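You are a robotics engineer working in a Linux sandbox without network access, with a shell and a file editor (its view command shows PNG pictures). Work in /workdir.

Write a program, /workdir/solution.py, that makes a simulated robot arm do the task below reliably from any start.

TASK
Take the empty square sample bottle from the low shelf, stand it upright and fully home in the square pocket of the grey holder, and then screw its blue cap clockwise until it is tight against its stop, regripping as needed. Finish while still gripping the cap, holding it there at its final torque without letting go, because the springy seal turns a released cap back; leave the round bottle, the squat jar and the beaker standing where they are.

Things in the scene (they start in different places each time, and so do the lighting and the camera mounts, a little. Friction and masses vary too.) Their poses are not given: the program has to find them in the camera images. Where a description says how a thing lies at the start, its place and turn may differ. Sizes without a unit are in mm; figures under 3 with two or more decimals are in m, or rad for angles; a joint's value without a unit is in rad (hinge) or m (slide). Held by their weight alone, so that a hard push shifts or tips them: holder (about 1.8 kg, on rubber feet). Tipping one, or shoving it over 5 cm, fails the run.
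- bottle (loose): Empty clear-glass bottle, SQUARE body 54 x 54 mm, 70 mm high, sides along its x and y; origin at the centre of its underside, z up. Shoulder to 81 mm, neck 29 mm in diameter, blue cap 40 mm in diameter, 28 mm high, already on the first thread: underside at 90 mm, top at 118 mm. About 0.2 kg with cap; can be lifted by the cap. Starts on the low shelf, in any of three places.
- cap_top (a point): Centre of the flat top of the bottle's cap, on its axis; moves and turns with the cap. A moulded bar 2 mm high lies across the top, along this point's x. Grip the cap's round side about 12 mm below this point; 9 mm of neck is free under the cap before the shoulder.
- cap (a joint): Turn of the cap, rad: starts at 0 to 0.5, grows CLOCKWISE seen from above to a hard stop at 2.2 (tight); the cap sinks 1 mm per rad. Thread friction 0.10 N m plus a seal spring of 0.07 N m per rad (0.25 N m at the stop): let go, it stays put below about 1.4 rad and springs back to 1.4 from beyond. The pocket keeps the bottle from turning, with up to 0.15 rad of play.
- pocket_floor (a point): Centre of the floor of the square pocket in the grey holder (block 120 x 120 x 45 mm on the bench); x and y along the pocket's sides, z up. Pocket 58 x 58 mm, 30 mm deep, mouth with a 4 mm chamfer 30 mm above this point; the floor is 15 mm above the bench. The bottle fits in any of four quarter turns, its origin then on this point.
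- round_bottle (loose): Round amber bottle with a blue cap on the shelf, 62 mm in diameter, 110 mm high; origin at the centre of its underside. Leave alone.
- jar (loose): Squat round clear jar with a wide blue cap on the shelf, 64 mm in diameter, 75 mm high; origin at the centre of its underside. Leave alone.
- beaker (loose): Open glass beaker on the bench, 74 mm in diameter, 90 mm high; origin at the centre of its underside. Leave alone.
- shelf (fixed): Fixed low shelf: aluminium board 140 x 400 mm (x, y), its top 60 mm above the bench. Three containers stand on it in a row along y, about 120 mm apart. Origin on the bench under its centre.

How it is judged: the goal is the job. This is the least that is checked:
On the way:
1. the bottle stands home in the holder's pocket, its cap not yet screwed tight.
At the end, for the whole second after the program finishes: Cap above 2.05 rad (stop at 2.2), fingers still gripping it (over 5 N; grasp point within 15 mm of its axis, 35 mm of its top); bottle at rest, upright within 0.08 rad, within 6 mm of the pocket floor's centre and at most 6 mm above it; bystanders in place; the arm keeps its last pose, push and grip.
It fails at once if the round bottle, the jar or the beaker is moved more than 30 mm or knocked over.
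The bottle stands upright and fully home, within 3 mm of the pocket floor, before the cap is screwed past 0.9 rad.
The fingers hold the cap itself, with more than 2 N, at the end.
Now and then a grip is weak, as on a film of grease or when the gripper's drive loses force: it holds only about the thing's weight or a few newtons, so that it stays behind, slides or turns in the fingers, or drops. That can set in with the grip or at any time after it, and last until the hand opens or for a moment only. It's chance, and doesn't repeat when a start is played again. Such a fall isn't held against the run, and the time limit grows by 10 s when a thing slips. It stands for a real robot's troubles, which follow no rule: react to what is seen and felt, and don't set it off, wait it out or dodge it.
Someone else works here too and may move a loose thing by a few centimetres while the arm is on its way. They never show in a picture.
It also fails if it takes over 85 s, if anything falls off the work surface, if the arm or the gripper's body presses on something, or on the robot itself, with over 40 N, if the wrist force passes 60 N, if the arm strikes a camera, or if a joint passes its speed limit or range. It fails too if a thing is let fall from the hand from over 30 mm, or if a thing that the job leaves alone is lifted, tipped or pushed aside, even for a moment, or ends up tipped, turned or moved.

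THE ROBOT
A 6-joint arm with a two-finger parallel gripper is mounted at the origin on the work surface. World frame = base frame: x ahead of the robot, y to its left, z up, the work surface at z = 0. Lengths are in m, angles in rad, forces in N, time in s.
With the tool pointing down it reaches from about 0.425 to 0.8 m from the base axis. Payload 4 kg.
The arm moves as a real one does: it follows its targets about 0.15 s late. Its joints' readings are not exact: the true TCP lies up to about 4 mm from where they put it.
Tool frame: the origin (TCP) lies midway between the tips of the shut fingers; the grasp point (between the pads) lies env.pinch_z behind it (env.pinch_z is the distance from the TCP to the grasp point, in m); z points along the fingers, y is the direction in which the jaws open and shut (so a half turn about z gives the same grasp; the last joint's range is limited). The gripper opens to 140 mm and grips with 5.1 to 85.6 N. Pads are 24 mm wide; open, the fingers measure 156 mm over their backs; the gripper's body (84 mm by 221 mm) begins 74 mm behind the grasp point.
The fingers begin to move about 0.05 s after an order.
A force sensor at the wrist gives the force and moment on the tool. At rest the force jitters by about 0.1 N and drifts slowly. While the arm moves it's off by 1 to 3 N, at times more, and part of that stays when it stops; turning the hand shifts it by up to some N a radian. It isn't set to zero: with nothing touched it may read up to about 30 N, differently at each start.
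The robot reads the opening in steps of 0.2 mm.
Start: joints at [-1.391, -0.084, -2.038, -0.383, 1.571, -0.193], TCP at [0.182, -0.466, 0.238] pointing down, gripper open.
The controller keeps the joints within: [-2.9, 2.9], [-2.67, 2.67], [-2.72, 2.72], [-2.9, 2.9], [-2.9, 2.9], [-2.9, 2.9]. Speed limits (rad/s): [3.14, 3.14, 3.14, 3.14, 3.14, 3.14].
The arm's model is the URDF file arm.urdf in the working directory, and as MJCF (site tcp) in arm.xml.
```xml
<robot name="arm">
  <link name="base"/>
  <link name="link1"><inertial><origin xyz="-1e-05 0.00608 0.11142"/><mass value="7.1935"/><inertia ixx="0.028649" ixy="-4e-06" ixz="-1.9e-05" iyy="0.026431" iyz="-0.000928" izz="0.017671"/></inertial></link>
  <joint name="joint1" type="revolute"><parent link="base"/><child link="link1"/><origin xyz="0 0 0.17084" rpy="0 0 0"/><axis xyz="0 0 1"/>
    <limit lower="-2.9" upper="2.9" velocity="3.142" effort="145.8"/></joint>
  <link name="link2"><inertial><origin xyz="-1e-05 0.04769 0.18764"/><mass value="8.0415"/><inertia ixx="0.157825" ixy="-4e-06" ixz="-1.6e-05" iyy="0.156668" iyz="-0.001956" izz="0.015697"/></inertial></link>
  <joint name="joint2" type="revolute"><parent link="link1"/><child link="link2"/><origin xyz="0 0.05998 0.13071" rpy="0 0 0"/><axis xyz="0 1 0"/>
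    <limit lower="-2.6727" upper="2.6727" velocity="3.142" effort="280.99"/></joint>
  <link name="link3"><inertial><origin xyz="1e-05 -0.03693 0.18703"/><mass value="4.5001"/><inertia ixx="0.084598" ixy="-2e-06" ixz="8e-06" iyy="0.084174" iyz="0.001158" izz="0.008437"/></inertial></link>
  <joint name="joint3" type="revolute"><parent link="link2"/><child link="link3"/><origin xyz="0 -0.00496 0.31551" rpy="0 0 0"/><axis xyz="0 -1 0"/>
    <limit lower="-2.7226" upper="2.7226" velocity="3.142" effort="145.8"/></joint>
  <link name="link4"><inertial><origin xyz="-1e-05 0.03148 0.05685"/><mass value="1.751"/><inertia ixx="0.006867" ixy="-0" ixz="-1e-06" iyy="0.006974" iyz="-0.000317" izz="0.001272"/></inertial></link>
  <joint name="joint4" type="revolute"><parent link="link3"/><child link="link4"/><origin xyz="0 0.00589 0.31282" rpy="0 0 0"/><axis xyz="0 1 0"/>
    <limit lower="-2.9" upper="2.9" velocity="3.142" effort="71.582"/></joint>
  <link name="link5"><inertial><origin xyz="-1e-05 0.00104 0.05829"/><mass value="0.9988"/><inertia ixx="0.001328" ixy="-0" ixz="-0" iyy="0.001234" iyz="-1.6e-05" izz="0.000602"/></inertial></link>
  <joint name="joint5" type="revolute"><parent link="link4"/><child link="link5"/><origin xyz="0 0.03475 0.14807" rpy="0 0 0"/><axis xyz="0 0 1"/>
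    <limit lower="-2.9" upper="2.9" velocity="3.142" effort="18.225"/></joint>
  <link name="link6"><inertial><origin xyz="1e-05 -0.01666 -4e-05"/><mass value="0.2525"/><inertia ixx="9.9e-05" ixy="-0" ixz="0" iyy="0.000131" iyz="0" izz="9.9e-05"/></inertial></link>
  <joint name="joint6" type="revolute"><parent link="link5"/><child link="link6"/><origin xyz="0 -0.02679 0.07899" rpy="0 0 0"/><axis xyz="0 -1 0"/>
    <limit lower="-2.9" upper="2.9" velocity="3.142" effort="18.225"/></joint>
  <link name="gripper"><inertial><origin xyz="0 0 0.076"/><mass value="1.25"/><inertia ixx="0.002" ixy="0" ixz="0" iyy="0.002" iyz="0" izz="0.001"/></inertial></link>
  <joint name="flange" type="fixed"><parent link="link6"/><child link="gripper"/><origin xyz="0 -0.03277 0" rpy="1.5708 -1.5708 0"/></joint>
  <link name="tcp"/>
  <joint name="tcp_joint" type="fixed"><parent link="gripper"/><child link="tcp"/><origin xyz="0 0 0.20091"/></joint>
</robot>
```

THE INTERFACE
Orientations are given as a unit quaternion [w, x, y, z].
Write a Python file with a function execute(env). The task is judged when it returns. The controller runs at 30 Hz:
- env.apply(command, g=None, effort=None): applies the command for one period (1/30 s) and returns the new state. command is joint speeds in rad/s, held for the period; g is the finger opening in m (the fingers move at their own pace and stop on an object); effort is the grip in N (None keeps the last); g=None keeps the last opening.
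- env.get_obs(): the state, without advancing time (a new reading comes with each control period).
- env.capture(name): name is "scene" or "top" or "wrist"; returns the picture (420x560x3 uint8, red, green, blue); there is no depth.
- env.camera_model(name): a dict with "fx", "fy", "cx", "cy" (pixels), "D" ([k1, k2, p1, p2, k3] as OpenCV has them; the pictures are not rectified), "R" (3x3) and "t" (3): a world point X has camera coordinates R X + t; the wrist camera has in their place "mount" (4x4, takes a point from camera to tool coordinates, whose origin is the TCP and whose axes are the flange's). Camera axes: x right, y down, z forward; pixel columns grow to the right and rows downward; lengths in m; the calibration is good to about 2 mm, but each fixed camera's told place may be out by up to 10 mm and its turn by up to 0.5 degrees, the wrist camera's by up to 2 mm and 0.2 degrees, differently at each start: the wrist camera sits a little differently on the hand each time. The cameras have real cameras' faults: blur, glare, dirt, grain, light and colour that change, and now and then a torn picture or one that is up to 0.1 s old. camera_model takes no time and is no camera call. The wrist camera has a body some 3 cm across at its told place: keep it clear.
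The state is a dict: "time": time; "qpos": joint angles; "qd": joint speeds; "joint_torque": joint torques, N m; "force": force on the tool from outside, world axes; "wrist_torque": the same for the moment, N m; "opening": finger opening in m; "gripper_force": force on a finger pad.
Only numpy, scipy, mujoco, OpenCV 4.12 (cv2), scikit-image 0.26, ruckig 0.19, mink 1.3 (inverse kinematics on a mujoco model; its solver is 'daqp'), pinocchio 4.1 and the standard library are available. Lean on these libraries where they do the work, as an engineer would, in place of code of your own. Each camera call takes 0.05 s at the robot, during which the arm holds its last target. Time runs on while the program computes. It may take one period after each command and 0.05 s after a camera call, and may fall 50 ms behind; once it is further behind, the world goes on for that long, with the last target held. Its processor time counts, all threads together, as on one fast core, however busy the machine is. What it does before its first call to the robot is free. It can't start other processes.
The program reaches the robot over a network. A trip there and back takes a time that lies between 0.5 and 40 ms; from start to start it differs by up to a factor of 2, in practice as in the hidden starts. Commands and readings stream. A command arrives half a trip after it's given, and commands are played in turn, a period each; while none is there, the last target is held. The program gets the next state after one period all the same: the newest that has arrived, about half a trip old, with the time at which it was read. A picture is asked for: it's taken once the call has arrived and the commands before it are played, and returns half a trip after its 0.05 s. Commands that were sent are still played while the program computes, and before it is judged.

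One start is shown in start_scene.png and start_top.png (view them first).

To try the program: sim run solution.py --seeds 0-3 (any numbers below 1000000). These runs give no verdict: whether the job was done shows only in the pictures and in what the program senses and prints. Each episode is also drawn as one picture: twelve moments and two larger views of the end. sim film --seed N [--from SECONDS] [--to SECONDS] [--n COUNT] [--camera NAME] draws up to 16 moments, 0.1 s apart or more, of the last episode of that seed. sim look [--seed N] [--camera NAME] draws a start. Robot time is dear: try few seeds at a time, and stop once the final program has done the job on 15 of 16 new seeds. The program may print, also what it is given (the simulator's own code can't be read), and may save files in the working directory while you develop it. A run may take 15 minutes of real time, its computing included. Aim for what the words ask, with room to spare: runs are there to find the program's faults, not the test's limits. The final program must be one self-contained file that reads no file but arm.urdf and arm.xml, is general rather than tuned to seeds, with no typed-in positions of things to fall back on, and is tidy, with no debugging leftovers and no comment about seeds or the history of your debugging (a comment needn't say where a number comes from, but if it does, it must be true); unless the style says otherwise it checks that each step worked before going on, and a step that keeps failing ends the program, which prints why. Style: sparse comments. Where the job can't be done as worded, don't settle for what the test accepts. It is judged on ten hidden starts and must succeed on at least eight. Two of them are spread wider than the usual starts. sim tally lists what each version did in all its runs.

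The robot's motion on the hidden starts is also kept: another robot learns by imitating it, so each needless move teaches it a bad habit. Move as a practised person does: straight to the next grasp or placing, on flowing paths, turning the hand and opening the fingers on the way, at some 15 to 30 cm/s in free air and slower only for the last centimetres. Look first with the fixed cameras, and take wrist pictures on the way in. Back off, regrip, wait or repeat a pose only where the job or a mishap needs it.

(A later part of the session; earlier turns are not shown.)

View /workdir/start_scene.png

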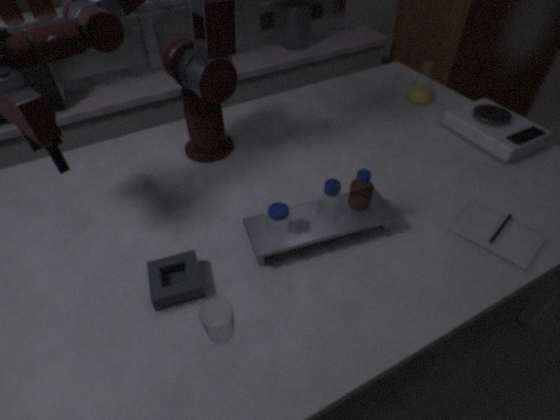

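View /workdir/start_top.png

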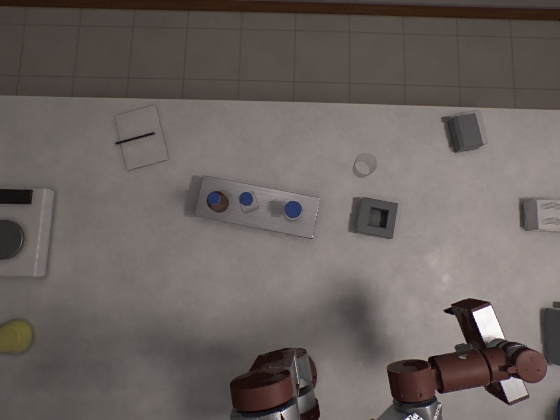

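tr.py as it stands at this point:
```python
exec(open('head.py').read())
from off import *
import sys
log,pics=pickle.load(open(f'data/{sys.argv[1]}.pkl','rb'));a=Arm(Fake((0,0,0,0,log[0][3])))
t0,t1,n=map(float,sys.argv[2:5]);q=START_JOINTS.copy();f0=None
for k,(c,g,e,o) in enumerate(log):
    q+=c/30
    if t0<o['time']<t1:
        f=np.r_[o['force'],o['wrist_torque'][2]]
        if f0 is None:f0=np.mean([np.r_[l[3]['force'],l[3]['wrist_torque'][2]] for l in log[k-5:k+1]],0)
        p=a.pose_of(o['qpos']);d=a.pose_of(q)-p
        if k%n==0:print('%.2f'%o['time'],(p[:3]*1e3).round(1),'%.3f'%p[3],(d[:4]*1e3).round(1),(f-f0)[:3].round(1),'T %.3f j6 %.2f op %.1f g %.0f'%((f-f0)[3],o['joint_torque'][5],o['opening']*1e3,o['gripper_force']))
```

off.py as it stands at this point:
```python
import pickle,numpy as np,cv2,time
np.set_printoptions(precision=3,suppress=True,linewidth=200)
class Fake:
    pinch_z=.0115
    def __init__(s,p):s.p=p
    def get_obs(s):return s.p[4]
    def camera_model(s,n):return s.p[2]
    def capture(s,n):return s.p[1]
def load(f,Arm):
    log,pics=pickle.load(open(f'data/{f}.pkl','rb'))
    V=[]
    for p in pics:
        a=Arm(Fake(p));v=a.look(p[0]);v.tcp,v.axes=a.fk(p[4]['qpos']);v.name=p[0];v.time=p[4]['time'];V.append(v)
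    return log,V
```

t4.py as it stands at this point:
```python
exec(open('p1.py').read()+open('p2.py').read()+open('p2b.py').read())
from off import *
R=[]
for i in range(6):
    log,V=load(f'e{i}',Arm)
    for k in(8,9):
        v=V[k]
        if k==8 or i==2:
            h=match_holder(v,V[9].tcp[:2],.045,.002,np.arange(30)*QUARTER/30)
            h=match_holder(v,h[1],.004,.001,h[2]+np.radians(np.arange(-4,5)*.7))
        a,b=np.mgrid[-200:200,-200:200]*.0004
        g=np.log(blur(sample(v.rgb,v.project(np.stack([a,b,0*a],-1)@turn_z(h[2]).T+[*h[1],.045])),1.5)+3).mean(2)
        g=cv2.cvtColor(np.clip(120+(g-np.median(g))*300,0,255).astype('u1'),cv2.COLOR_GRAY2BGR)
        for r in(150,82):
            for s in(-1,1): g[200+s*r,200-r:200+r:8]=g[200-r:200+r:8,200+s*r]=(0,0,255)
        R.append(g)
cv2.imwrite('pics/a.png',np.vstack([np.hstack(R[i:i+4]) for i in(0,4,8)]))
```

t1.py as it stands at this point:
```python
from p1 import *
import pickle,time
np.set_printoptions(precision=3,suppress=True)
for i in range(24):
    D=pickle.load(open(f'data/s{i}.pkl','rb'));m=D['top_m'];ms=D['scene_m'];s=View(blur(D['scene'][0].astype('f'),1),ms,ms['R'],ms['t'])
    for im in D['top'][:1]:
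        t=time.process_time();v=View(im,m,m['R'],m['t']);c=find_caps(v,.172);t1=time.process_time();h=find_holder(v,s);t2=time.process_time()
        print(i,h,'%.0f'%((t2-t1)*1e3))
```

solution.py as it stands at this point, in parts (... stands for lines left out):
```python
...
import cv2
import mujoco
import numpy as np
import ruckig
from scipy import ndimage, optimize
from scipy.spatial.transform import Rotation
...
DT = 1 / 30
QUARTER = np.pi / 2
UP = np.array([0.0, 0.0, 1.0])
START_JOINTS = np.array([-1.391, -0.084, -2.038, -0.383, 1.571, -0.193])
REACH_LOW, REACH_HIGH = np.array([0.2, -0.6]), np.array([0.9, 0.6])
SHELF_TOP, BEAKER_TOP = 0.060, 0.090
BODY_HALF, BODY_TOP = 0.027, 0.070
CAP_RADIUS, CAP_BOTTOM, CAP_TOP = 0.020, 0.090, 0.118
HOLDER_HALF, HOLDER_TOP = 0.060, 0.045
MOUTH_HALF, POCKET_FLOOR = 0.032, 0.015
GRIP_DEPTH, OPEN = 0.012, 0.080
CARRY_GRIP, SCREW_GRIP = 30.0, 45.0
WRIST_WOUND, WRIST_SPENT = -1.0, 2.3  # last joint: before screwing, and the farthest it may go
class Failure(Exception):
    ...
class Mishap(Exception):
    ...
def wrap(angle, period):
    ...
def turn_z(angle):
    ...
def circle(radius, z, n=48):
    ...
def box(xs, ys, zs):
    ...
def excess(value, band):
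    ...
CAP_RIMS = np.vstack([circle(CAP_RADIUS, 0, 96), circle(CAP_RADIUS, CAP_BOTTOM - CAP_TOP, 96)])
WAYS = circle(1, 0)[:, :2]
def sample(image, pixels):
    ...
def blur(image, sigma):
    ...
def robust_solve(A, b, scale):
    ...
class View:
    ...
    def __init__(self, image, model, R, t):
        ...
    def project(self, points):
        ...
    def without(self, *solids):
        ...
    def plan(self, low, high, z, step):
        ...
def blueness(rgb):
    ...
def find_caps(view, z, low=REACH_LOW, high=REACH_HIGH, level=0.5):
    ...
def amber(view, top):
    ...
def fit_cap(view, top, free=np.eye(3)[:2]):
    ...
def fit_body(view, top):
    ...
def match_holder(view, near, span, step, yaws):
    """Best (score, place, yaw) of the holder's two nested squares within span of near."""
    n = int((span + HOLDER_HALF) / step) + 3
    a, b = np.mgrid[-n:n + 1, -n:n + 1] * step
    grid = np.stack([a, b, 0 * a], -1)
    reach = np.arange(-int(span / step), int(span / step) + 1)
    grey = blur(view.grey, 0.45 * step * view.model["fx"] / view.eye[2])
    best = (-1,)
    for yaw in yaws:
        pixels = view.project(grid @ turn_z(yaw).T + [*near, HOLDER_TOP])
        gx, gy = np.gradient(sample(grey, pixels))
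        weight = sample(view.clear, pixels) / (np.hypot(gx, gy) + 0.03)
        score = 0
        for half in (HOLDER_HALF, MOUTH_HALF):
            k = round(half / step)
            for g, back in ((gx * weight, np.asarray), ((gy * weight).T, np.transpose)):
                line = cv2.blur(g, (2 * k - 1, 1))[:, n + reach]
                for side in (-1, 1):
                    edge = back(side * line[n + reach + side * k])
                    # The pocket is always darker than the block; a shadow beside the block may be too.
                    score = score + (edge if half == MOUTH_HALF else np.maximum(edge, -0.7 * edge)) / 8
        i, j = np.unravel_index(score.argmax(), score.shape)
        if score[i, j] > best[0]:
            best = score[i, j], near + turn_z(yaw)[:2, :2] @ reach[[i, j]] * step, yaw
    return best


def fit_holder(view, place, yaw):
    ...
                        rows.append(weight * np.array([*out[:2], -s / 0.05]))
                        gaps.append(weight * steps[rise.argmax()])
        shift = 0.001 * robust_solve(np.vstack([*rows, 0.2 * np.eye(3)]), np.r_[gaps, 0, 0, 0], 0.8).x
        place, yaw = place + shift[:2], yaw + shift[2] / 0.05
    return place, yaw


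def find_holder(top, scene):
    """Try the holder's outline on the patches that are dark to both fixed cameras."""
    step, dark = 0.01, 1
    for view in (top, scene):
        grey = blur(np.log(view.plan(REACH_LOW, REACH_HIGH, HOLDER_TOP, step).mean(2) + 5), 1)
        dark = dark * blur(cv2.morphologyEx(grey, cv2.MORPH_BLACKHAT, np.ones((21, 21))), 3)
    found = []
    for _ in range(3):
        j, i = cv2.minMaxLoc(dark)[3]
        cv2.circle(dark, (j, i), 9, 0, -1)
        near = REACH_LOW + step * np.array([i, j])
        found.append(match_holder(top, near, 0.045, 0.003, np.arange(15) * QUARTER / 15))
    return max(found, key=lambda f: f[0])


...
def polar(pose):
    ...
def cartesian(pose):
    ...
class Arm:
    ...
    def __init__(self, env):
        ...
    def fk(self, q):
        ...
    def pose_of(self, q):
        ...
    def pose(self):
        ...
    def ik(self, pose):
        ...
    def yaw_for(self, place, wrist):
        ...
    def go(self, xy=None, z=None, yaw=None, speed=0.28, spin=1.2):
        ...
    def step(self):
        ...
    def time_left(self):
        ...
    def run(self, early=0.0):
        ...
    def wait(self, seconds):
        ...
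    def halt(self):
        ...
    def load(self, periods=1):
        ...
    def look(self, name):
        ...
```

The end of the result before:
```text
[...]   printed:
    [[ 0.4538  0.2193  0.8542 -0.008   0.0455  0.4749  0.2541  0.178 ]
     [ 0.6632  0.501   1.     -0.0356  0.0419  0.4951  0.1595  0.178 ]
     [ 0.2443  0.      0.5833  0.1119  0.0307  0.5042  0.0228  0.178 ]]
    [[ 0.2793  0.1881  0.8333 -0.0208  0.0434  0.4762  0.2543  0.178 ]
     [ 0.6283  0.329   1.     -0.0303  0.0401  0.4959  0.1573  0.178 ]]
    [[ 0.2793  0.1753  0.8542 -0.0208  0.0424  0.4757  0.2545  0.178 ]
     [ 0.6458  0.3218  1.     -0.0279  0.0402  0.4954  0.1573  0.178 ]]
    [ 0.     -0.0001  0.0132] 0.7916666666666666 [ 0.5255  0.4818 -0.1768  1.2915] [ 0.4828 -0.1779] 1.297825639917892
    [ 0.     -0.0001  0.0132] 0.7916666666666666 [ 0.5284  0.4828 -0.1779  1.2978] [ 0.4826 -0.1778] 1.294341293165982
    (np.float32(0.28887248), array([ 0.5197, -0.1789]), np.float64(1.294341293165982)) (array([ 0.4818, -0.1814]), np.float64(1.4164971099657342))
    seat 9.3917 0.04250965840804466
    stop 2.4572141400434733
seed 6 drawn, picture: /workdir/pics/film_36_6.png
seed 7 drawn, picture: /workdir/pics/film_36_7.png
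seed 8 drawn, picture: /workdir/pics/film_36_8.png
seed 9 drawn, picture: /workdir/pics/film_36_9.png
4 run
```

```bash
cd /workdir; python3 tr.py f6 8.0 15 3; python3 tr.py f8 6.3 8.4 4;python3 tr.py f8 8.4 9.2 1; python3 tr.py f9 7.3 8.2 4
```

View /workdir/pics/film_36_6.png

```text
8.10 [ 542.3 -198.7  164.6] 0.981 [-0.4 -0.1 -2.4 -0. ] [-0.3 -0.1  0.2] T -0.001 j6 -0.19 op 39.5 g 30
8.20 [ 542.5 -198.8  163.5] 0.981 [-0.7  0.  -5.2 -0. ] [ 0.  -0.4  0.6] T 0.000 j6 -0.16 op 39.5 g 30
8.30 [ 542.2 -198.7  159.9] 0.981 [-0.4 -0.1 -5.6  0. ] [-0.3 -0.2 -0.4] T 0.008 j6 -0.15 op 39.5 g 30
8.40 [ 541.9 -198.5  155.5] 0.981 [-0.1 -0.3 -5.2  0. ] [ 0.   0.3 -0.1] T 0.001 j6 -0.19 op 39.5 g 30
8.50 [ 542.  -198.6  151.6] 0.981 [-0.1 -0.2 -5.3  0. ] [-0.2  0.3 -0. ] T 0.018 j6 -0.19 op 39.5 g 30
8.60 [ 542.  -198.6  147.7] 0.981 [-0.2 -0.2 -5.4  0. ] [-0.3  0.2  0.2] T 0.003 j6 -0.19 op 39.5 g 30
8.70 [ 542.  -198.7  143.8] 0.981 [-0.2 -0.2 -5.5 -0. ] [0.2 0.  0.8] T 0.013 j6 -0.17 op 39.5 g 30
8.80 [ 542.  -198.7  139.8] 0.981 [-0.2 -0.2 -5.5 -0. ] [ 0.   0.1 -0.2] T 0.004 j6 -0.16 op 39.5 g 30
8.90 [ 542.  -198.7  135.8] 0.981 [-0.2 -0.2 -5.5 -0. ] [-0.2 -0.3  0.2] T 0.010 j6 -0.18 op 39.5 g 30
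9.00 [ 542.  -198.7  131.8] 0.981 [-0.2 -0.1 -5.8  0. ] [0.3 0.6 0.5] T 0.002 j6 -0.21 op 39.5 g 30
9.10 [ 542.1 -198.7  127.8] 0.981 [-0.3 -0.1 -5.   0. ] [0.1 0.  0.1] T 0.006 j6 -0.13 op 39.5 g 30
9.20 [ 541.8 -198.6  123.8] 0.981 [ 0.  -0.3 -2.4  0. ] [-0.  -0.4  0. ] T 0.001 j6 -0.15 op 39.5 g 30
9.30 [ 542.  -198.6  122.1] 0.981 [-0.1 -0.3 -1.8 -0. ] [-1.   0.5  2.6] T 0.007 j6 -0.20 op 39.5 g 30
9.40 [ 542.7 -198.8  121.9] 0.981 [-0.8 -0.  -2.8 -0.2] [-3.4  1.9  7.5] T -0.005 j6 -0.13 op 39.5 g 30
9.50 [ 543.  -198.9  121.7] 0.981 [-0.3  0.   0.2 -0.2] [-5.   2.4 10.6] T -0.014 j6 -0.07 op 39.3 g 45
9.60 [ 543.  -198.7  121.8] 0.981 [-0.4 -0.1  0.  -0.6] [-4.1  2.3  9.1] T -0.015 j6 0.02 op 39.3 g 45
9.70 [ 543.  -198.7  121.9] 0.982 [-0.4 -0.1 -0.  -0.7] [-3.8  2.1  8.2] T -0.007 j6 -0.00 op 39.3 g 45
9.80 [ 543.  -198.6  122. ] 0.969 [ -1.2  -0.2  -0.2 -88.2] [-2.8  1.8  7. ] T 0.012 j6 0.72 op 39.3 g 45
9.90 [ 542.9 -198.3  122. ] 0.907 [  -1.1   -0.5   -0.3 -126. ] [-0.6  2.4  4.1] T 0.108 j6 0.56 op 39.3 g 45
10.00 [ 542.9 -198.3  121.9] 0.819 [  -1.1   -0.5   -0.3 -138. ] [0.2 1.  2.8] T 0.080 j6 0.40 op 39.3 g 45
10.10 [ 542.8 -198.3  121.8] 0.723 [  -1.    -0.6   -0.4 -141.8] [0.6 1.1 3.5] T 0.033 j6 0.40 op 39.3 g 45
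10.20 [ 542.8 -198.4  121.8] 0.624 [  -1.    -0.5   -0.4 -142.9] [ 1.3 -0.1  2. ] T 0.033 j6 0.38 op 39.3 g 45
10.30 [ 542.7 -198.4  121.7] 0.524 [  -1.    -0.5   -0.5 -143.2] [ 1.7 -0.5  1.2] T -0.009 j6 0.38 op 39.3 g 45
10.40 [ 542.7 -198.5  121.7] 0.424 [  -0.9   -0.4   -0.5 -143.3] [ 0.8 -0.2  0.4] T -0.036 j6 0.45 op 39.3 g 45
10.50 [ 542.6 -198.5  121.6] 0.324 [  -0.9   -0.4   -0.6 -143.3] [1.7 0.2 0.5] T -0.068 j6 0.44 op 39.3 g 45
10.60 [ 542.5 -198.6  121.6] 0.224 [  -0.8   -0.3   -0.6 -143.3] [ 1.9 -1.4 -0.2] T -0.078 j6 0.39 op 39.3 g 45
10.70 [ 542.5 -198.6  121.5] 0.124 [  -0.8   -0.2   -0.7 -143.4] [ 2.7 -2.2 -0.6] T -0.096 j6 0.39 op 39.3 g 45
10.80 [ 542.4 -198.7  121.4] 0.024 [  -0.8   -0.2   -0.7 -143.4] [ 1.9 -1.7 -1.4] T -0.088 j6 0.45 op 39.3 g 45
10.90 [ 542.4 -198.8  121.4] -0.076 [  -0.7   -0.1   -0.7 -143.3] [ 2.  -2.3  0.4] T -0.101 j6 0.45 op 39.3 g 45
11.00 [ 542.4 -198.9  121.3] -0.176 [  -0.7   -0.    -0.7 -143.4] [ 2.1 -1.7  0.4] T -0.130 j6 0.42 op 39.3 g 45
11.10 [ 542.3 -198.9  121.2] -0.276 [  -0.7    0.    -0.7 -143.4] [ 1.3 -1.6 -0.2] T -0.127 j6 0.46 op 39.3 g 45
11.20 [ 542.3 -199.   121.1] -0.376 [  -0.7    0.1   -0.8 -143.3] [ 2.9 -2.  -0.4] T -0.118 j6 0.43 op 39.3 g 45
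11.30 [ 542.3 -199.1  121. ] -0.476 [  -0.7    0.2   -0.8 -143.3] [ 1.2 -2.3 -0.3] T -0.119 j6 0.48 op 39.3 g 45
11.40 [ 542.2 -199.2  121. ] -0.574 [  -0.6    0.3   -0.7 -101.9] [ 1.3 -1.6 -0. ] T -0.124 j6 0.09 op 39.3 g 45
11.50 [ 542.2 -199.2  120.9] -0.643 [ -0.6   0.3  -0.7 -68.3] [ 1.5 -1.9 -0.1] T -0.121 j6 0.23 op 39.3 g 45
11.60 [ 542.2 -199.2  120.8] -0.689 [ -0.6   0.4  -0.7 -56.8] [ 1.3 -2.2 -0. ] T -0.100 j6 0.38 op 39.3 g 45
11.70 [ 542.1 -199.2  120.8] -0.728 [ -0.5   0.4  -0.7 -53.3] [ 2.1 -2.   0.1] T -0.099 j6 0.45 op 39.3 g 45
11.80 [ 542.1 -199.2  120.7] -0.764 [ -0.5   0.4  -0.7 -52.3] [ 1.8 -2.1  0.4] T -0.094 j6 0.42 op 39.3 g 45
11.90 [ 542.1 -199.3  120.7] -0.799 [ -0.5   0.4  -0.7 -52. ] [ 0.8 -2.1  0.3] T -0.083 j6 0.50 op 39.3 g 45
12.00 [ 542.1 -199.3  120.7] -0.834 [ -0.5   0.4  -0.7 -51.9] [ 0.7 -2.4  0.2] T -0.089 j6 0.42 op 39.3 g 45
12.10 [ 542.1 -199.3  120.6] -0.869 [ -0.5   0.4  -0.7 -51.8] [ 0.9 -2.2  0.1] T -0.063 j6 0.46 op 39.3 g 45
12.20 [ 542.1 -199.3  120.6] -0.904 [ -0.5   0.4  -0.6 -51.9] [ 1.2 -2.   0.4] T -0.060 j6 0.43 op 39.3 g 45
12.30 [ 542.  -199.3  120.5] -0.939 [ -0.5   0.5  -0.7 -51.8] [ 1.4 -2.2  0.6] T -0.062 j6 0.41 op 39.3 g 45
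12.40 [ 542.  -199.3  120.5] -0.974 [ -0.5   0.5  -0.7 -51.9] [ 0.8 -1.9  0.8] T -0.051 j6 0.47 op 39.3 g 45
12.50 [ 542.  -199.3  120.5] -1.009 [ -0.4   0.5  -0.6 -51.8] [ 1.3 -1.9  0.4] T -0.038 j6 0.45 op 39.3 g 45
12.60 [ 542.  -199.2  120.4] -1.042 [ -0.5   0.4  -0.6 -42.1] [ 0.7 -2.   0.9] T 0.244 j6 0.75 op 39.3 g 45
12.70 [ 542.  -198.9  120.3] -1.068 [ -0.5   0.1  -0.5 -16.6] [-0.3 -0.7  1.3] T 0.275 j6 0.54 op 39.3 g 45
12.80 [ 542.1 -198.8  120.3] -1.077 [-0.5  0.  -0.5 -6.8] [-0.2 -0.9  1.6] T 0.317 j6 0.74 op 39.3 g 45
12.90 [ 542.  -198.8  120.3] -1.081 [-0.5 -0.  -0.5 -3.1] [ 0.  -0.7  1.8] T 0.324 j6 0.81 op 39.3 g 45
13.00 [ 542.1 -198.8  120.3] -1.082 [-0.5 -0.  -0.5 -1.7] [ 0.1 -0.8  2.4] T 0.343 j6 0.81 op 39.3 g 45
13.10 [ 542.1 -198.8  120.2] -1.083 [-0.5 -0.  -0.4 -1. ] [ 0.3 -0.9  2.5] T 0.372 j6 0.83 op 39.3 g 45
13.20 [ 542.1 -198.8  120.3] -1.083 [-0.5 -0.  -0.5 -0.7] [ 0.2 -0.6  2.5] T 0.368 j6 0.83 op 39.3 g 45
13.30 [ 542.  -198.8  120.2] -1.084 [-0.5 -0.  -0.4 -0.4] [ 0.5 -0.7  2.8] T 0.371 j6 0.86 op 39.3 g 45
13.40 [ 542.  -198.8  120.2] -1.084 [-0.5 -0.  -0.4 -0.3] [ 0.7 -0.8  2.9] T 0.371 j6 0.82 op 39.3 g 45
13.50 [ 542.  -198.8  120.2] -1.084 [-0.5 -0.  -0.4 -0.2] [ 0.6 -0.9  3.3] T 0.367 j6 0.84 op 39.3 g 45
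6.34 [ 357.2 -242.4  243.3] 0.269 [ -2.1  -3.4 -15.1  -3.8] [ 1.5  1.3 -1.1] T 0.002 j6 -0.12 op 39.5 g 30
6.47 [ 354.4 -244.4  229.5] 0.265 [ 0.7 -1.5 -3.5 -0. ] [ 0.8  0.3 -1.2] T -0.001 j6 -0.18 op 39.5 g 30
6.61 [ 355.  -245.5  227.2] 0.265 [ 0.  -0.4 -1.2 -0.2] [ 1.1  0.5 -0.2] T 0.003 j6 -0.20 op 39.5 g 30
6.84 [ 355.4 -245.8  226.5] 0.265 [ 1.5  0.7 -2.5 -2.6] [ 0.7  0.8 -0.7] T 0.005 j6 0.14 op 39.5 g 30
6.97 [ 358.4 -245.6  224.2] 0.260 [  8.    4.2 -12.5  -9.1] [0.3 0.4 1. ] T -0.007 j6 0.30 op 39.5 g 30
7.11 [ 367.1 -242.3  212. ] 0.250 [  9.5   5.2 -20.  -11.5] [1.3 0.8 0.6] T 0.003 j6 0.20 op 39.5 g 30
7.24 [ 375.8 -238.1  192.9] 0.241 [  3.5   2.2 -19.3  -5.5] [ 1.3  0.4 -1. ] T 0.002 j6 0.08 op 39.5 g 30
7.38 [ 378.5 -236.   174.7] 0.237 [ 0.8  0.1 -9.4 -1.5] [ 0.8  0.8 -2.4] T -0.001 j6 0.14 op 39.5 g 30
7.51 [ 378.8 -235.5  165.7] 0.236 [ 0.5 -0.4 -1.  -0.1] [ 1.1  0.9 -0.8] T 0.001 j6 0.13 op 39.5 g 30
7.64 [ 379.7 -236.1  165.5] 0.235 [-0.4  0.3 -0.8  0.1] [ 0.9  0.8 -0.2] T -0.008 j6 0.21 op 39.5 g 30
7.83 [ 379.8 -236.   165.3] 0.235 [-0.5  0.2 -2.4  0. ] [1.  1.2 0.1] T -0.003 j6 0.17 op 39.5 g 30
7.96 [ 379.9 -236.2  163.2] 0.235 [-0.6  0.3 -5.6 -0. ] [0.5 0.8 0.1] T -0.002 j6 0.16 op 39.5 g 30
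8.09 [ 379.5 -235.7  157.7] 0.236 [-0.2 -0.1 -5.4 -0. ] [ 0.9  0.9 -0.4] T 0.003 j6 0.19 op 39.5 g 30
8.22 [ 379.5 -235.8  152.4] 0.235 [-0.2 -0.1 -5.4  0. ] [ 0.6  0.2 -0.3] T 0.001 j6 0.19 op 39.5 g 30
8.36 [ 381.7 -237.5  150.5] 0.236 [-2.4  1.6 -8.9 -0.5] [-7.7  9.1 24.6] T -0.007 j6 0.14 op 39.5 g 30
8.43 [ 382.9 -238.7  149.9] 0.236 [ -3.6   2.8 -11.   -0.7] [-4.   3.1 11.6] T -0.015 j6 0.13 op 39.5 g 30
8.46 [ 383.5 -239.2  149.5] 0.236 [ -4.2   3.4 -11.9  -0.6] [-5.3  4.5 16.8] T 0.005 j6 0.15 op 39.5 g 30
8.49 [ 384.2 -239.8  149.2] 0.236 [ -4.9   3.9 -12.9  -1. ] [-5.   4.7 18.8] T 0.020 j6 0.15 op 39.5 g 30
8.53 [ 384.9 -240.5  149. ] 0.236 [ -5.6   4.6 -14.1  -0.9] [-4.   2.9 18.8] T 0.002 j6 0.18 op 39.7 g 30
8.56 [ 385.6 -241.2  148.8] 0.236 [ -6.3   5.4 -15.2  -0.7] [-8.2  6.1 31. ] T 0.038 j6 0.08 op 39.9 g 31
8.59 [ 386.6 -241.9  148.9] 0.236 [ -7.3   6.  -16.6  -1. ] [-2.4  2.6 22.5] T -0.023 j6 0.16 op 40.1 g 30
8.62 [ 386.9 -242.   147.8] 0.236 [ -7.6   6.1 -16.9  -0.9] [-2.3  4.7 24.4] T -0.030 j6 0.13 op 40.1 g 30
8.66 [ 387.  -241.9  146.5] 0.236 [ -7.7   6.  -16.9  -0.7] [-2.6  4.6 22.2] T -0.017 j6 0.11 op 39.9 g 30
8.69 [ 387.3 -242.4  145.8] 0.236 [-0.8  0.9 -0.6 -0.2] [-7.4  6.4 38.3] T -0.098 j6 0.07 op 39.9 g 45
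8.72 [ 388.  -243.   145.9] 0.236 [-1.   1.1  0.6  0.1] [-8.   7.2 40.6] T -0.058 j6 0.08 op 40.1 g 45
8.76 [ 388.2 -243.2  146.1] 0.236 [-1.3  1.3  0.4 -0. ] [-4.9  4.4 25.1] T -0.051 j6 0.12 op 40.1 g 45
8.79 [ 388.5 -243.2  146.6] 0.236 [-1.5  1.3 -0.1 -0.3] [-2.4  2.  15.3] T -0.013 j6 0.13 op 40.1 g 45
8.82 [ 388.8 -243.4  147.5] 0.236 [-1.8  1.5 -1.  -0.3] [-0.7 -0.   6.5] T 0.015 j6 0.17 op 39.9 g 45
8.86 [ 389.  -243.4  148. ] 0.237 [-2.   1.5 -1.5 -0.6] [ 0.8 -0.4  1.9] T 0.022 j6 0.18 op 39.9 g 45
8.89 [ 388.9 -243.3  148.2] 0.237 [-1.9  1.4 -1.7 -0.7] [ 1.  -1.1 -1.2] T 0.019 j6 0.19 op 39.9 g 45
8.93 [ 388.9 -243.3  148.4] 0.237 [-1.9  1.4 -1.9 -0.6] [ 1.5 -1.5 -3.3] T 0.034 j6 0.18 op 39.9 g 45
8.96 [ 388.8 -243.2  148.4] 0.237 [-1.8  1.3 -1.9 -0.5] [ 1.9 -2.2 -3.6] T 0.037 j6 0.28 op 39.9 g 45
8.99 [ 388.8 -243.2  148.4] 0.237 [ -9.5   7.3  -2.  -33.8] [ 2.  -2.1 -4. ] T 0.047 j6 0.36 op 39.9 g 45
9.03 [ 388.5 -243.1  148.6] 0.234 [ -9.3   7.2  -2.1 -64.1] [ 4.7 -3.7 -6.3] T 0.051 j6 0.84 op 39.9 g 45
9.06 [ 387.1 -242.2  148.6] 0.223 [ -7.9   6.3  -2.2 -87.1] [ 5.2 -5.8 -9.9] T 0.046 j6 0.80 op 39.9 g 45
9.09 [ 385.2 -240.6  148.4] 0.207 [  -6.1    4.7   -2.  -104.4] [  5.5  -6.9 -12.5] T 0.025 j6 0.66 op 39.9 g 45
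9.12 [ 383.8 -239.3  148.3] 0.186 [  -4.7    3.4   -1.9 -116.5] [  8.1  -9.3 -15.7] T 0.046 j6 0.54 op 39.9 g 45
9.16 [ 382.9 -238.6  148.3] 0.161 [  -3.8    2.7   -2.  -124.7] [  7.7  -8.8 -16.1] T 0.073 j6 0.49 op 39.9 g 45
9.19 [ 382.3 -238.   148.4] 0.134 [  -3.3    2.1   -2.1 -130.7] [  7.9  -7.3 -17.3] T 0.080 j6 0.45 op 39.9 g 45
7.51 [ 468.4 -172.2  226.8] 0.076 [-0.1 -0.4 -1.1 -1.8] [-0.   0.3  1. ] T 0.009 j6 0.18 op 39.5 g 30
7.64 [ 469.2 -172.6  225.9] 0.071 [  4.2  -1.8  -6.5 -20.7] [-0.4  0.6  2. ] T 0.025 j6 0.35 op 39.5 g 30
7.78 [ 474.2 -175.   218.8] 0.047 [  6.7  -2.1 -16.8 -31.3] [-0.3  0.5  2.4] T 0.021 j6 0.22 op 39.5 g 30
7.91 [ 480.7 -177.6  202.8] 0.020 [  1.9  -0.  -20.6 -12. ] [ 0.5 -0.1  1. ] T 0.013 j6 0.06 op 39.5 g 30
8.04 [ 482.4 -178.   182.9] 0.010 [  0.3   0.4 -15.   -1.6] [1.1 0.6 0.4] T 0.014 j6 0.14 op 39.5 g 30
8.18 [ 482.  -177.8  168.6] 0.007 [ 0.6  0.2 -3.7  0.9] [-0.   0.3 -0.2] T -0.000 j6 0.15 op 39.5 g 30
```

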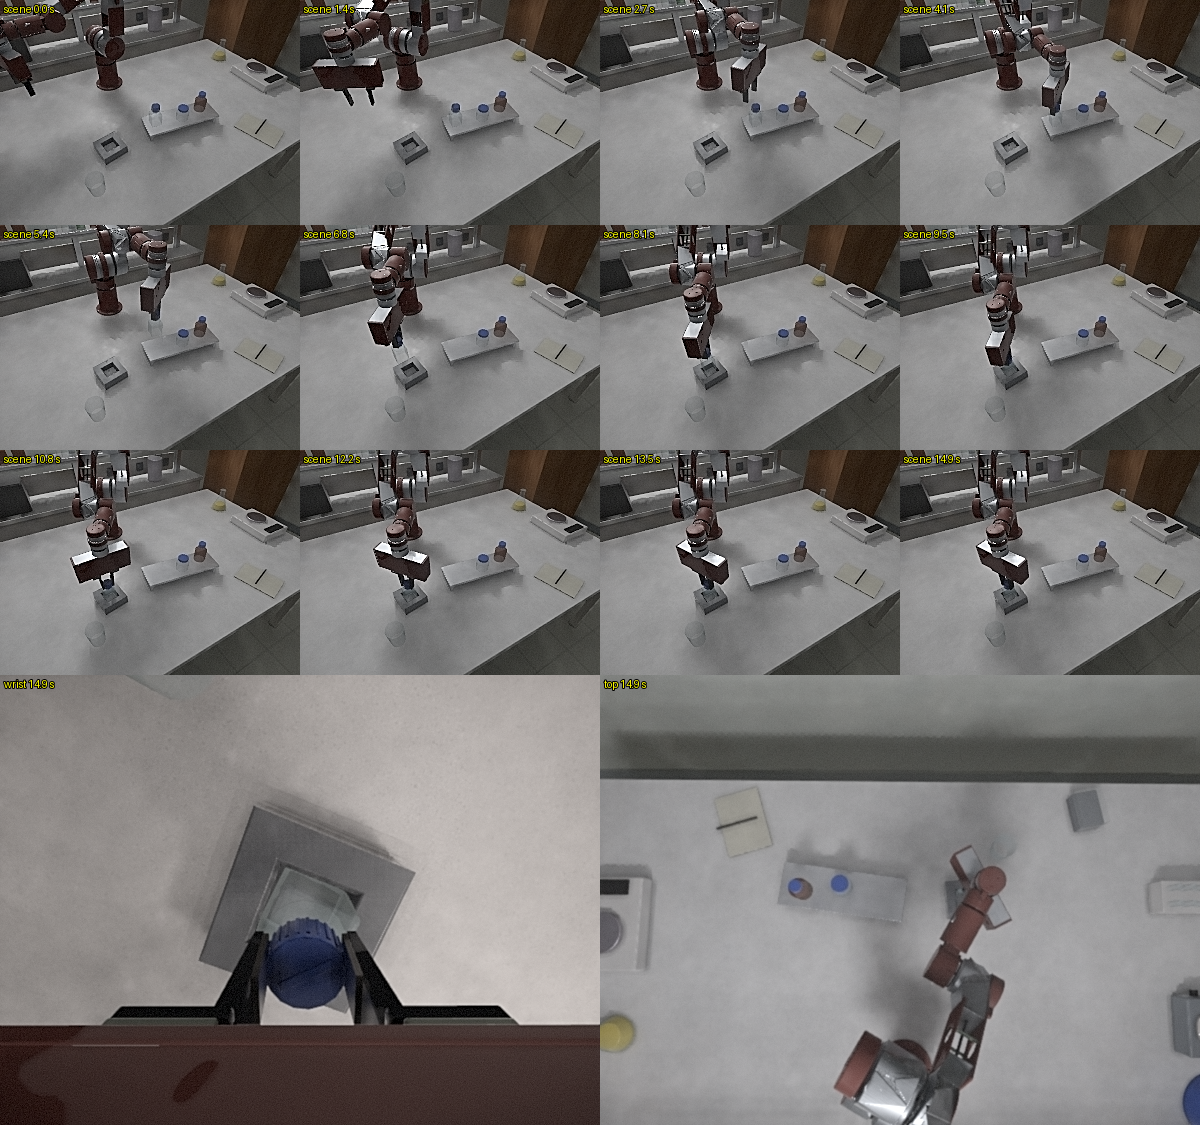

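```bash
cd /workdir; cat > t4.py <<'E'
exec(open('head.py').read())
from off import *
R=[]
for f in 'e0 e1 e2 e3 e4 e5 f6 f7 f8 f9'.split():
    log,V=load(f,Arm);hi,lo=V[-2:]
    _,h,hy=find_holder(V[0],V[1])
    v=V[3];c,q=fit_cap(v,np.r_[V[4].hand[:2],.178]);rel=fit_body(v,c)[0]-np.arctan2(v.axes[1,0],v.axes[0,0])
    for v in(hi,lo):
        c,q=fit_cap(v,v.hand+[0,0,.012 if f[0]=='f' else .006]);v.clear=v.without(CAP_RIMS*[1.15,1.15,1]+c)
    m=match_holder(hi,h,.06,.003,hy+np.radians(np.arange(-20,21,4)));h,hy=fit_holder(hi,*m[1:]);print(f,round(m[0],2),h,round(hy,3))
    c0=lo.clear
    body=lo.without(box((-.029,.029),(-.029,.029),(-.118,-.048))@turn_z(rel+np.arctan2(lo.axes[1,0],lo.axes[0,0])).T+c)
    for w in(1,.4,0):
        lo.clear=w*c0+(1-w)*body
        m=match_holder(lo,h,.05,.003,hy+np.radians(np.arange(-20,21,4)));h2,hy2=fit_holder(lo,*m[1:])
        print('   ',w,'%.2f %.2f'%(match_holder(lo,h,.003,.003,[hy])[0],m[0]),((h2-h)*1e3).round(1),round(hy2-hy,3))
    if f in('e2','f6','f8','f9'):
        R.append(np.vstack([np.clip(v.rgb[60:340,100:460]/np.median(v.rgb)*140,0,255).astype('u1') for v in(V[3],hi,lo)]))
    if f in('e2','e3'):
        a=Arm(Fake((0,0,0,0,log[0][3])));print([a.pose_of(l[3]['qpos']) for l in log if abs(l[3]['time']-{'e2':11.1,'e3':1.5}[f])<.02])
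cv2.imwrite('pics/a.png',np.hstack(R)[...,::-1])
E
python3 t4.py
```

View /workdir/pics/a.png

```text
e0 0.46 [ 0.385 -0.193] 1.009
    1 0.30 0.37 [ 31.3 -24.8] -0.185
    0.4 0.25 0.32 [ 29.4 -24.8] -0.138
    0 0.23 0.31 [ 28.7 -19.1] -0.011
e1 0.63 [ 0.516 -0.225] 1.309
    1 0.48 0.48 [-0.6 -0.1] -0.008
    0.4 0.44 0.44 [-0.7 -0.2] -0.009
    0 0.41 0.42 [31.9 -9.4] -0.014
e2 0.44 [ 0.576 -0.201] 1.389
    1 0.24 0.46 [15.1 -9.2] 0.002
    0.4 0.22 0.43 [15.  -9.4] 0.004
    0 0.20 0.41 [15.  -9.5] 0.005
[array([ 0.581, -0.195,  0.213,  0.072])]
e3 0.5 [ 0.505 -0.217] 0.982
    1 0.37 0.37 [ 1.5 -0.9] -0.007
    0.4 0.35 0.35 [ 1.4 -0.8] -0.011
    0 0.35 0.35 [ 1.4 -0.8] -0.011
[array([ 0.334, -0.248,  0.256, -0.778])]
e4 0.6 [ 0.61  -0.247] 0.247
    1 0.48 0.48 [1.  0.1] -0.005
    0.4 0.45 0.45 [ 1.2 -0. ] -0.002
    0 0.43 0.43 [ 1.2 -0. ] -0.002
e5 0.54 [ 0.473 -0.206] 0.061
    1 0.34 0.38 [40.3  2.2] 0.005
    0.4 0.31 0.34 [39.4  2.2] 0.015
    0 0.30 0.32 [ 0.4 -0.6] 0.008
f6 0.64 [ 0.542 -0.199] 0.157
    1 0.45 0.45 [2.1 0.4] -0.002
    0.4 0.42 0.42 [2.3 0.4] -0.004
    0 0.41 0.41 [2.3 0.4] -0.005
f7 0.62 [ 0.448 -0.263] 1.166
    1 0.45 0.45 [1.  0.3] 0.004
    0.4 0.45 0.45 [0.9 0.5] 0.002
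    0 0.45 0.45 [0.9 0.5] 0.003
f8 0.69 [ 0.379 -0.235] 0.497
    1 0.22 0.47 [ 8.9 12.7] 0.004
    0.4 0.16 0.46 [36.8 28. ] -0.006
    0 0.13 0.47 [36.8 28. ] -0.006
f9 0.53 [ 0.483 -0.178] 1.297
    1 0.12 0.30 [39.8 -0.7] -0.064
    0.4 0.12 0.26 [27.7  2.1] -0.229
    0 0.12 0.25 [26.1  4.7] -0.027
```

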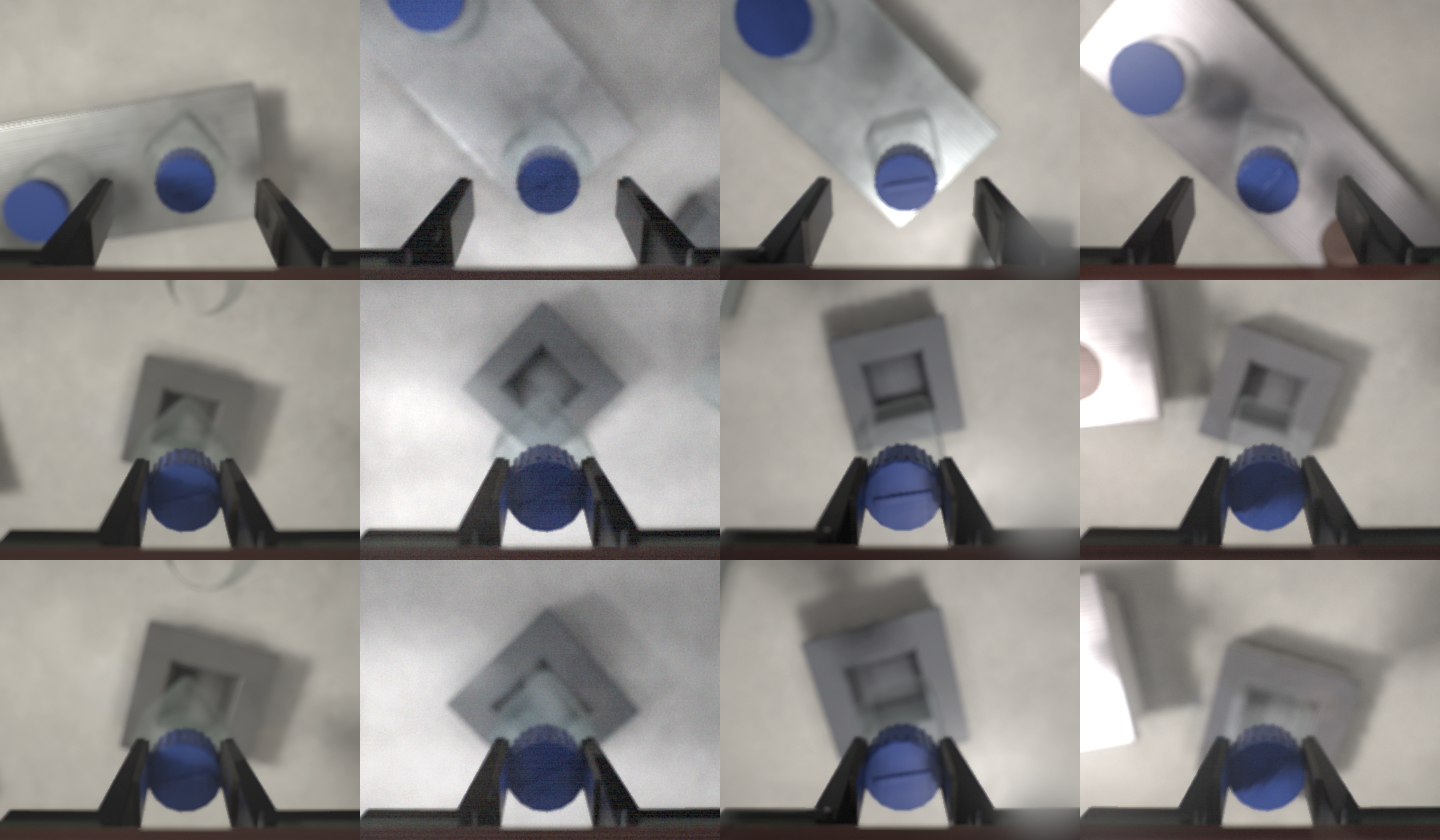

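```bash
cd /workdir; python3 - <<'E'
s=open('head.py').read()
s=s.replace('''        gx, gy = np.gradient(sample(grey, pixels))
        weight = sample(view.clear, pixels) / (np.hypot(gx, gy) + 0.03)
        score = 0
''','''        shade, clear = sample(grey, pixels), sample(view.clear, pixels)
        gx, gy = np.gradient(shade)
        weight = clear / (np.hypot(gx, gy) + 0.03)
        moments = np.dstack([clear, clear * shade, clear * shade ** 2])
        wide, narrow = (cv2.boxFilter(moments, -1, (2 * round(r / step) + 1,) * 2, normalize=False)
                        for r in (HOLDER_HALF - 0.006, MOUTH_HALF + 0.004))
        count, total, squares = (wide - narrow)[np.ix_(n + reach, n + reach)].transpose(2, 0, 1) + 1e-3
        score = -np.sqrt(np.clip(squares / count - (total / count) ** 2, 0, 0.06))  # the top is evenly shaded
''').replace('''    grey = blur(view.grey, 0.45''','''    grey = blur(view.grey - view.grey.mean(), 0.45''')
s=s.replace('''def find_holder''','''def track_holder(before, now, place, yaw):
    """How far the holder has slid between two views, and how alike they then are."""
    step, n, reach = 0.002, 34, 28
    a, b = np.mgrid[-n - reach:n + reach + 1, -n - reach:n + reach + 1] * step
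    grid = np.stack([a, b, 0 * a], -1) @ turn_z(yaw).T + [*place, HOLDER_TOP]
    maps = []
    for view in (before, now):
        pixels = view.project(grid)
        slope = np.dstack(np.gradient(blur(sample(view.grey, pixels), 1)))
        clear = cv2.erode(sample(view.clear, pixels), np.ones((3, 3)))
        slope *= (clear / (np.linalg.norm(slope, axis=2) + 0.03))[..., None]
        maps.append((slope, (slope ** 2).sum(2), clear))
    shared, power_before, power_now = (
        cv2.matchTemplate(maps[1][j], maps[0][i][reach:-reach, reach:-reach], cv2.TM_CCORR)
        for i, j in ((0, 0), (1, 2), (2, 1)))
    likeness = shared / (np.sqrt(abs(power_before * power_now)) + 0.1 * power_before.max() + 1e-6)
    _, best, _, (j, i) = cv2.minMaxLoc(likeness)
    return turn_z(yaw)[:2, :2] @ [i - reach, j - reach] * step, best


def find_holder''')
open('head.py','w').write(s)
E
cat > t4.py <<'E'
exec(open('head.py').read())
from off import *
for f in 'e0 e1 e2 e3 e4 e5 f6 f7 f8 f9'.split():
    log,V=load(f,Arm);hi,lo=V[-2:]
    s,h,hy=find_holder(V[0],V[1])
    v=V[3];c,q=fit_cap(v,np.r_[V[4].hand[:2],.178]);rel=fit_body(v,c)[0]-np.arctan2(v.axes[1,0],v.axes[0,0])
    for v in(hi,lo):
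        c,q=fit_cap(v,v.hand+[0,0,.012 if f[0]=='f' else .006]);v.clear=v.without(CAP_RIMS*[1.15,1.15,1]+c);v.c=c
    t=time.process_time()
    m=match_holder(hi,h,.06,.003,hy+np.radians(np.arange(-20,21,4)));h,hy=fit_holder(hi,*m[1:]);t=time.process_time()-t
    alias=max(match_holder(hi,h+.035*w,.02,.003,[hy])[0] for w in WAYS[::6])
    ml=match_holder(lo,h,.05,.003,hy+np.radians(np.arange(-20,21,4)))
    for v in(hi,lo):v.clear=v.without(box((-.029,.029),(-.029,.029),(-.118,-.048))@turn_z(rel+np.arctan2(v.axes[1,0],v.axes[0,0])).T+v.c)
    d,l=track_holder(hi,lo,h,hy)
    print(f,'top %.2f hi %.2f alias %.2f lo %.2f'%(s,m[0],alias,ml[0]),((ml[1]-h)*1e3).round(),'track',(d*1e3).round(1),'%.2f %.3f'%(l,t))
for i in range(24):
    D=pickle.load(open(f'data/s{i}.pkl','rb'));W=lambda n,k:View(D[n][k],D[n+'_m'],D[n+'_m']['R'],D[n+'_m']['t'])
    print(i,*[np.hstack(find_holder(W('top',k),W('scene',k))).round(2) for k in range(3)],[sorted(round(d*1e3) for c,d in find_caps(W('top',k),.175)) for k in range(3)])
E
python3 t4.py
```

```text
e0 top 0.63 hi 0.41 alias 0.28 lo 0.28 [0. 0.] track [0. 0.] 0.83 0.021
e1 top 0.66 hi 0.52 alias 0.30 lo 0.37 [-3.  1.] track [0. 0.] 0.84 0.022
e2 top 0.67 hi 0.41 alias 0.34 lo 0.43 [11. -8.] track [16.6 -9.2] 0.89 0.020
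e3 top 0.65 hi 0.45 alias 0.24 lo 0.33 [-2.  2.] track [0. 0.] 0.88 0.021
e4 top 0.66 hi 0.55 alias 0.40 lo 0.43 [0. 0.] track [-1.9 -0.5] 0.84 0.021
e5 top 0.71 hi 0.45 alias 0.28 lo 0.28 [3. 0.] track [0. 0.] 0.84 0.020
f6 top 0.72 hi 0.45 alias 0.30 lo 0.30 [0. 0.] track [0. 0.] 0.72 0.021
f7 top 0.63 hi 0.53 alias 0.24 lo 0.42 [1. 3.] track [0. 0.] 0.85 0.021
f8 top 0.54 hi 0.61 alias 0.38 lo 0.34 [ 8. 11.] track [ 7.7 11. ] 0.76 0.022
f9 top 0.55 hi 0.47 alias 0.21 lo 0.17 [-18. -10.] track [-14.8  -8.3] 0.46 0.020
0 [ 0.63  0.39 -0.19  0.94] [ 0.63  0.39 -0.19  1.05] [ 0.63  0.39 -0.19  1.05] [[36, 40, 51], [36, 40, 51], [36, 40, 51]]
1 [ 0.66  0.51 -0.21  1.36] [ 0.66  0.51 -0.21  1.36] [ 0.66  0.51 -0.21  1.36] [[37, 40, 50], [37, 40, 50], [37, 40, 50]]
2 [ 0.68  0.58 -0.19  1.36] [ 0.68  0.58 -0.19  1.36] [ 0.68  0.58 -0.19  1.36] [[36, 38, 49], [36, 39, 49], [36, 38, 49]]
3 [ 0.66  0.52 -0.24  0.94] [ 0.65  0.52 -0.24  0.94] [ 0.65  0.52 -0.24  0.94] [[36, 41, 51], [36, 41, 51], [36, 41, 51]]
4 [ 0.63  0.6  -0.24  0.21] [ 0.63  0.6  -0.24  0.21] [ 0.66  0.6  -0.24  0.21] [[36, 37, 49], [36, 37, 49], [36, 37, 49]]
5 [ 0.71  0.47 -0.2   0.1 ] [ 0.72  0.47 -0.2   0.1 ] [ 0.72  0.47 -0.2   0.1 ] [[37, 39, 52], [37, 39, 52], [37, 39, 52]]
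6 [ 0.71  0.54 -0.2   0.1 ] [ 0.71  0.54 -0.2   0.1 ] [ 0.71  0.54 -0.2   0.1 ] [[36, 38, 50], [36, 37, 50], [36, 37, 50]]
7 [ 0.63  0.45 -0.26  1.15] [ 0.63  0.45 -0.26  1.15] [ 0.63  0.45 -0.26  1.15] [[36, 40, 49], [36, 40, 49], [36, 41, 49]]
8 [ 0.54  0.38 -0.24  0.52] [ 0.47  0.38 -0.24  0.52] [ 0.52  0.38 -0.24  0.52] [[37, 39, 49], [37, 39, 49], [37, 39, 49]]
9 [ 0.55  0.49 -0.17  1.36] [ 0.54  0.49 -0.17  1.36] [ 0.52  0.49 -0.17  1.26] [[36, 39, 50], [35, 39, 50], [35, 39, 50]]
10 [ 0.55  0.47 -0.21  0.42] [ 0.55  0.47 -0.21  0.42] [ 0.55  0.47 -0.21  0.42] [[38, 39, 50], [38, 39, 50], [38, 39, 50]]
11 [ 0.48  0.58 -0.22  1.26] [ 0.53  0.58 -0.22  1.26] [ 0.5   0.58 -0.22  1.26] [[38, 41, 52], [38, 40, 52], [38, 41, 52]]
12 [ 0.71  0.57 -0.32  0.21] [ 0.71  0.57 -0.32  0.21] [ 0.71  0.57 -0.32  0.21] [[37, 39, 49], [37, 39, 49], [37, 38, 48]]
13 [ 0.63  0.52 -0.32  0.31] [ 0.62  0.52 -0.32  0.31] [ 0.63  0.52 -0.32  0.31] [[36, 40, 50], [36, 40, 50], [37, 41, 50]]
14 [ 0.59  0.57 -0.32  0.52] [ 0.64  0.57 -0.32  0.52] [ 0.65  0.57 -0.32  0.52] [[39, 41, 50], [38, 41, 50], [38, 41, 50]]
15 [ 0.69  0.41 -0.18  0.52] [ 0.69  0.41 -0.18  0.52] [ 0.69  0.41 -0.18  0.52] [[36, 38, 51], [36, 38, 50], [36, 38, 50]]
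16 [ 0.63  0.47 -0.36  0.52] [ 0.64  0.47 -0.36  0.52] [ 0.63  0.47 -0.36  0.52] [[37, 39, 50], [38, 39, 50], [37, 40, 50]]
17 [ 0.67  0.48 -0.34  1.15] [ 0.68  0.48 -0.34  1.15] [ 0.65  0.48 -0.34  1.15] [[36, 40, 50], [36, 40, 50], [36, 40, 50]]
18 [ 0.66  0.46 -0.1   1.15] [ 0.66  0.46 -0.1   1.15] [ 0.66  0.46 -0.1   1.15] [[38, 41, 49], [38, 41, 49], [38, 41, 49]]
19 [ 0.62  0.55 -0.18  1.05] [ 0.62  0.55 -0.18  1.05] [ 0.63  0.55 -0.18  1.05] [[36, 39, 50], [36, 39, 50], [36, 39, 50]]
20 [ 0.64  0.46 -0.2   0.  ] [ 0.51  0.46 -0.21  0.  ] [ 0.56  0.46 -0.21  0.  ] [[38, 40, 51], [38, 39, 51], [37, 40, 51]]
21 [ 0.69  0.45 -0.12  1.47] [ 0.69  0.45 -0.13  1.47] [ 0.69  0.45 -0.12  1.47] [[35, 40, 48, 51], [35, 40, 48], [35, 40, 48, 53]]
22 [ 0.57  0.44 -0.25  1.15] [ 0.59  0.44 -0.26  1.15] [ 0.6   0.44 -0.26  1.15] [[38, 40, 49], [37, 40, 49], [37, 40, 49]]
23 [ 0.65  0.52 -0.12  0.94] [ 0.64  0.52 -0.12  0.94] [ 0.64  0.52 -0.12  0.94] [[36, 41, 50], [36, 41, 50], [36, 41, 50]]
```

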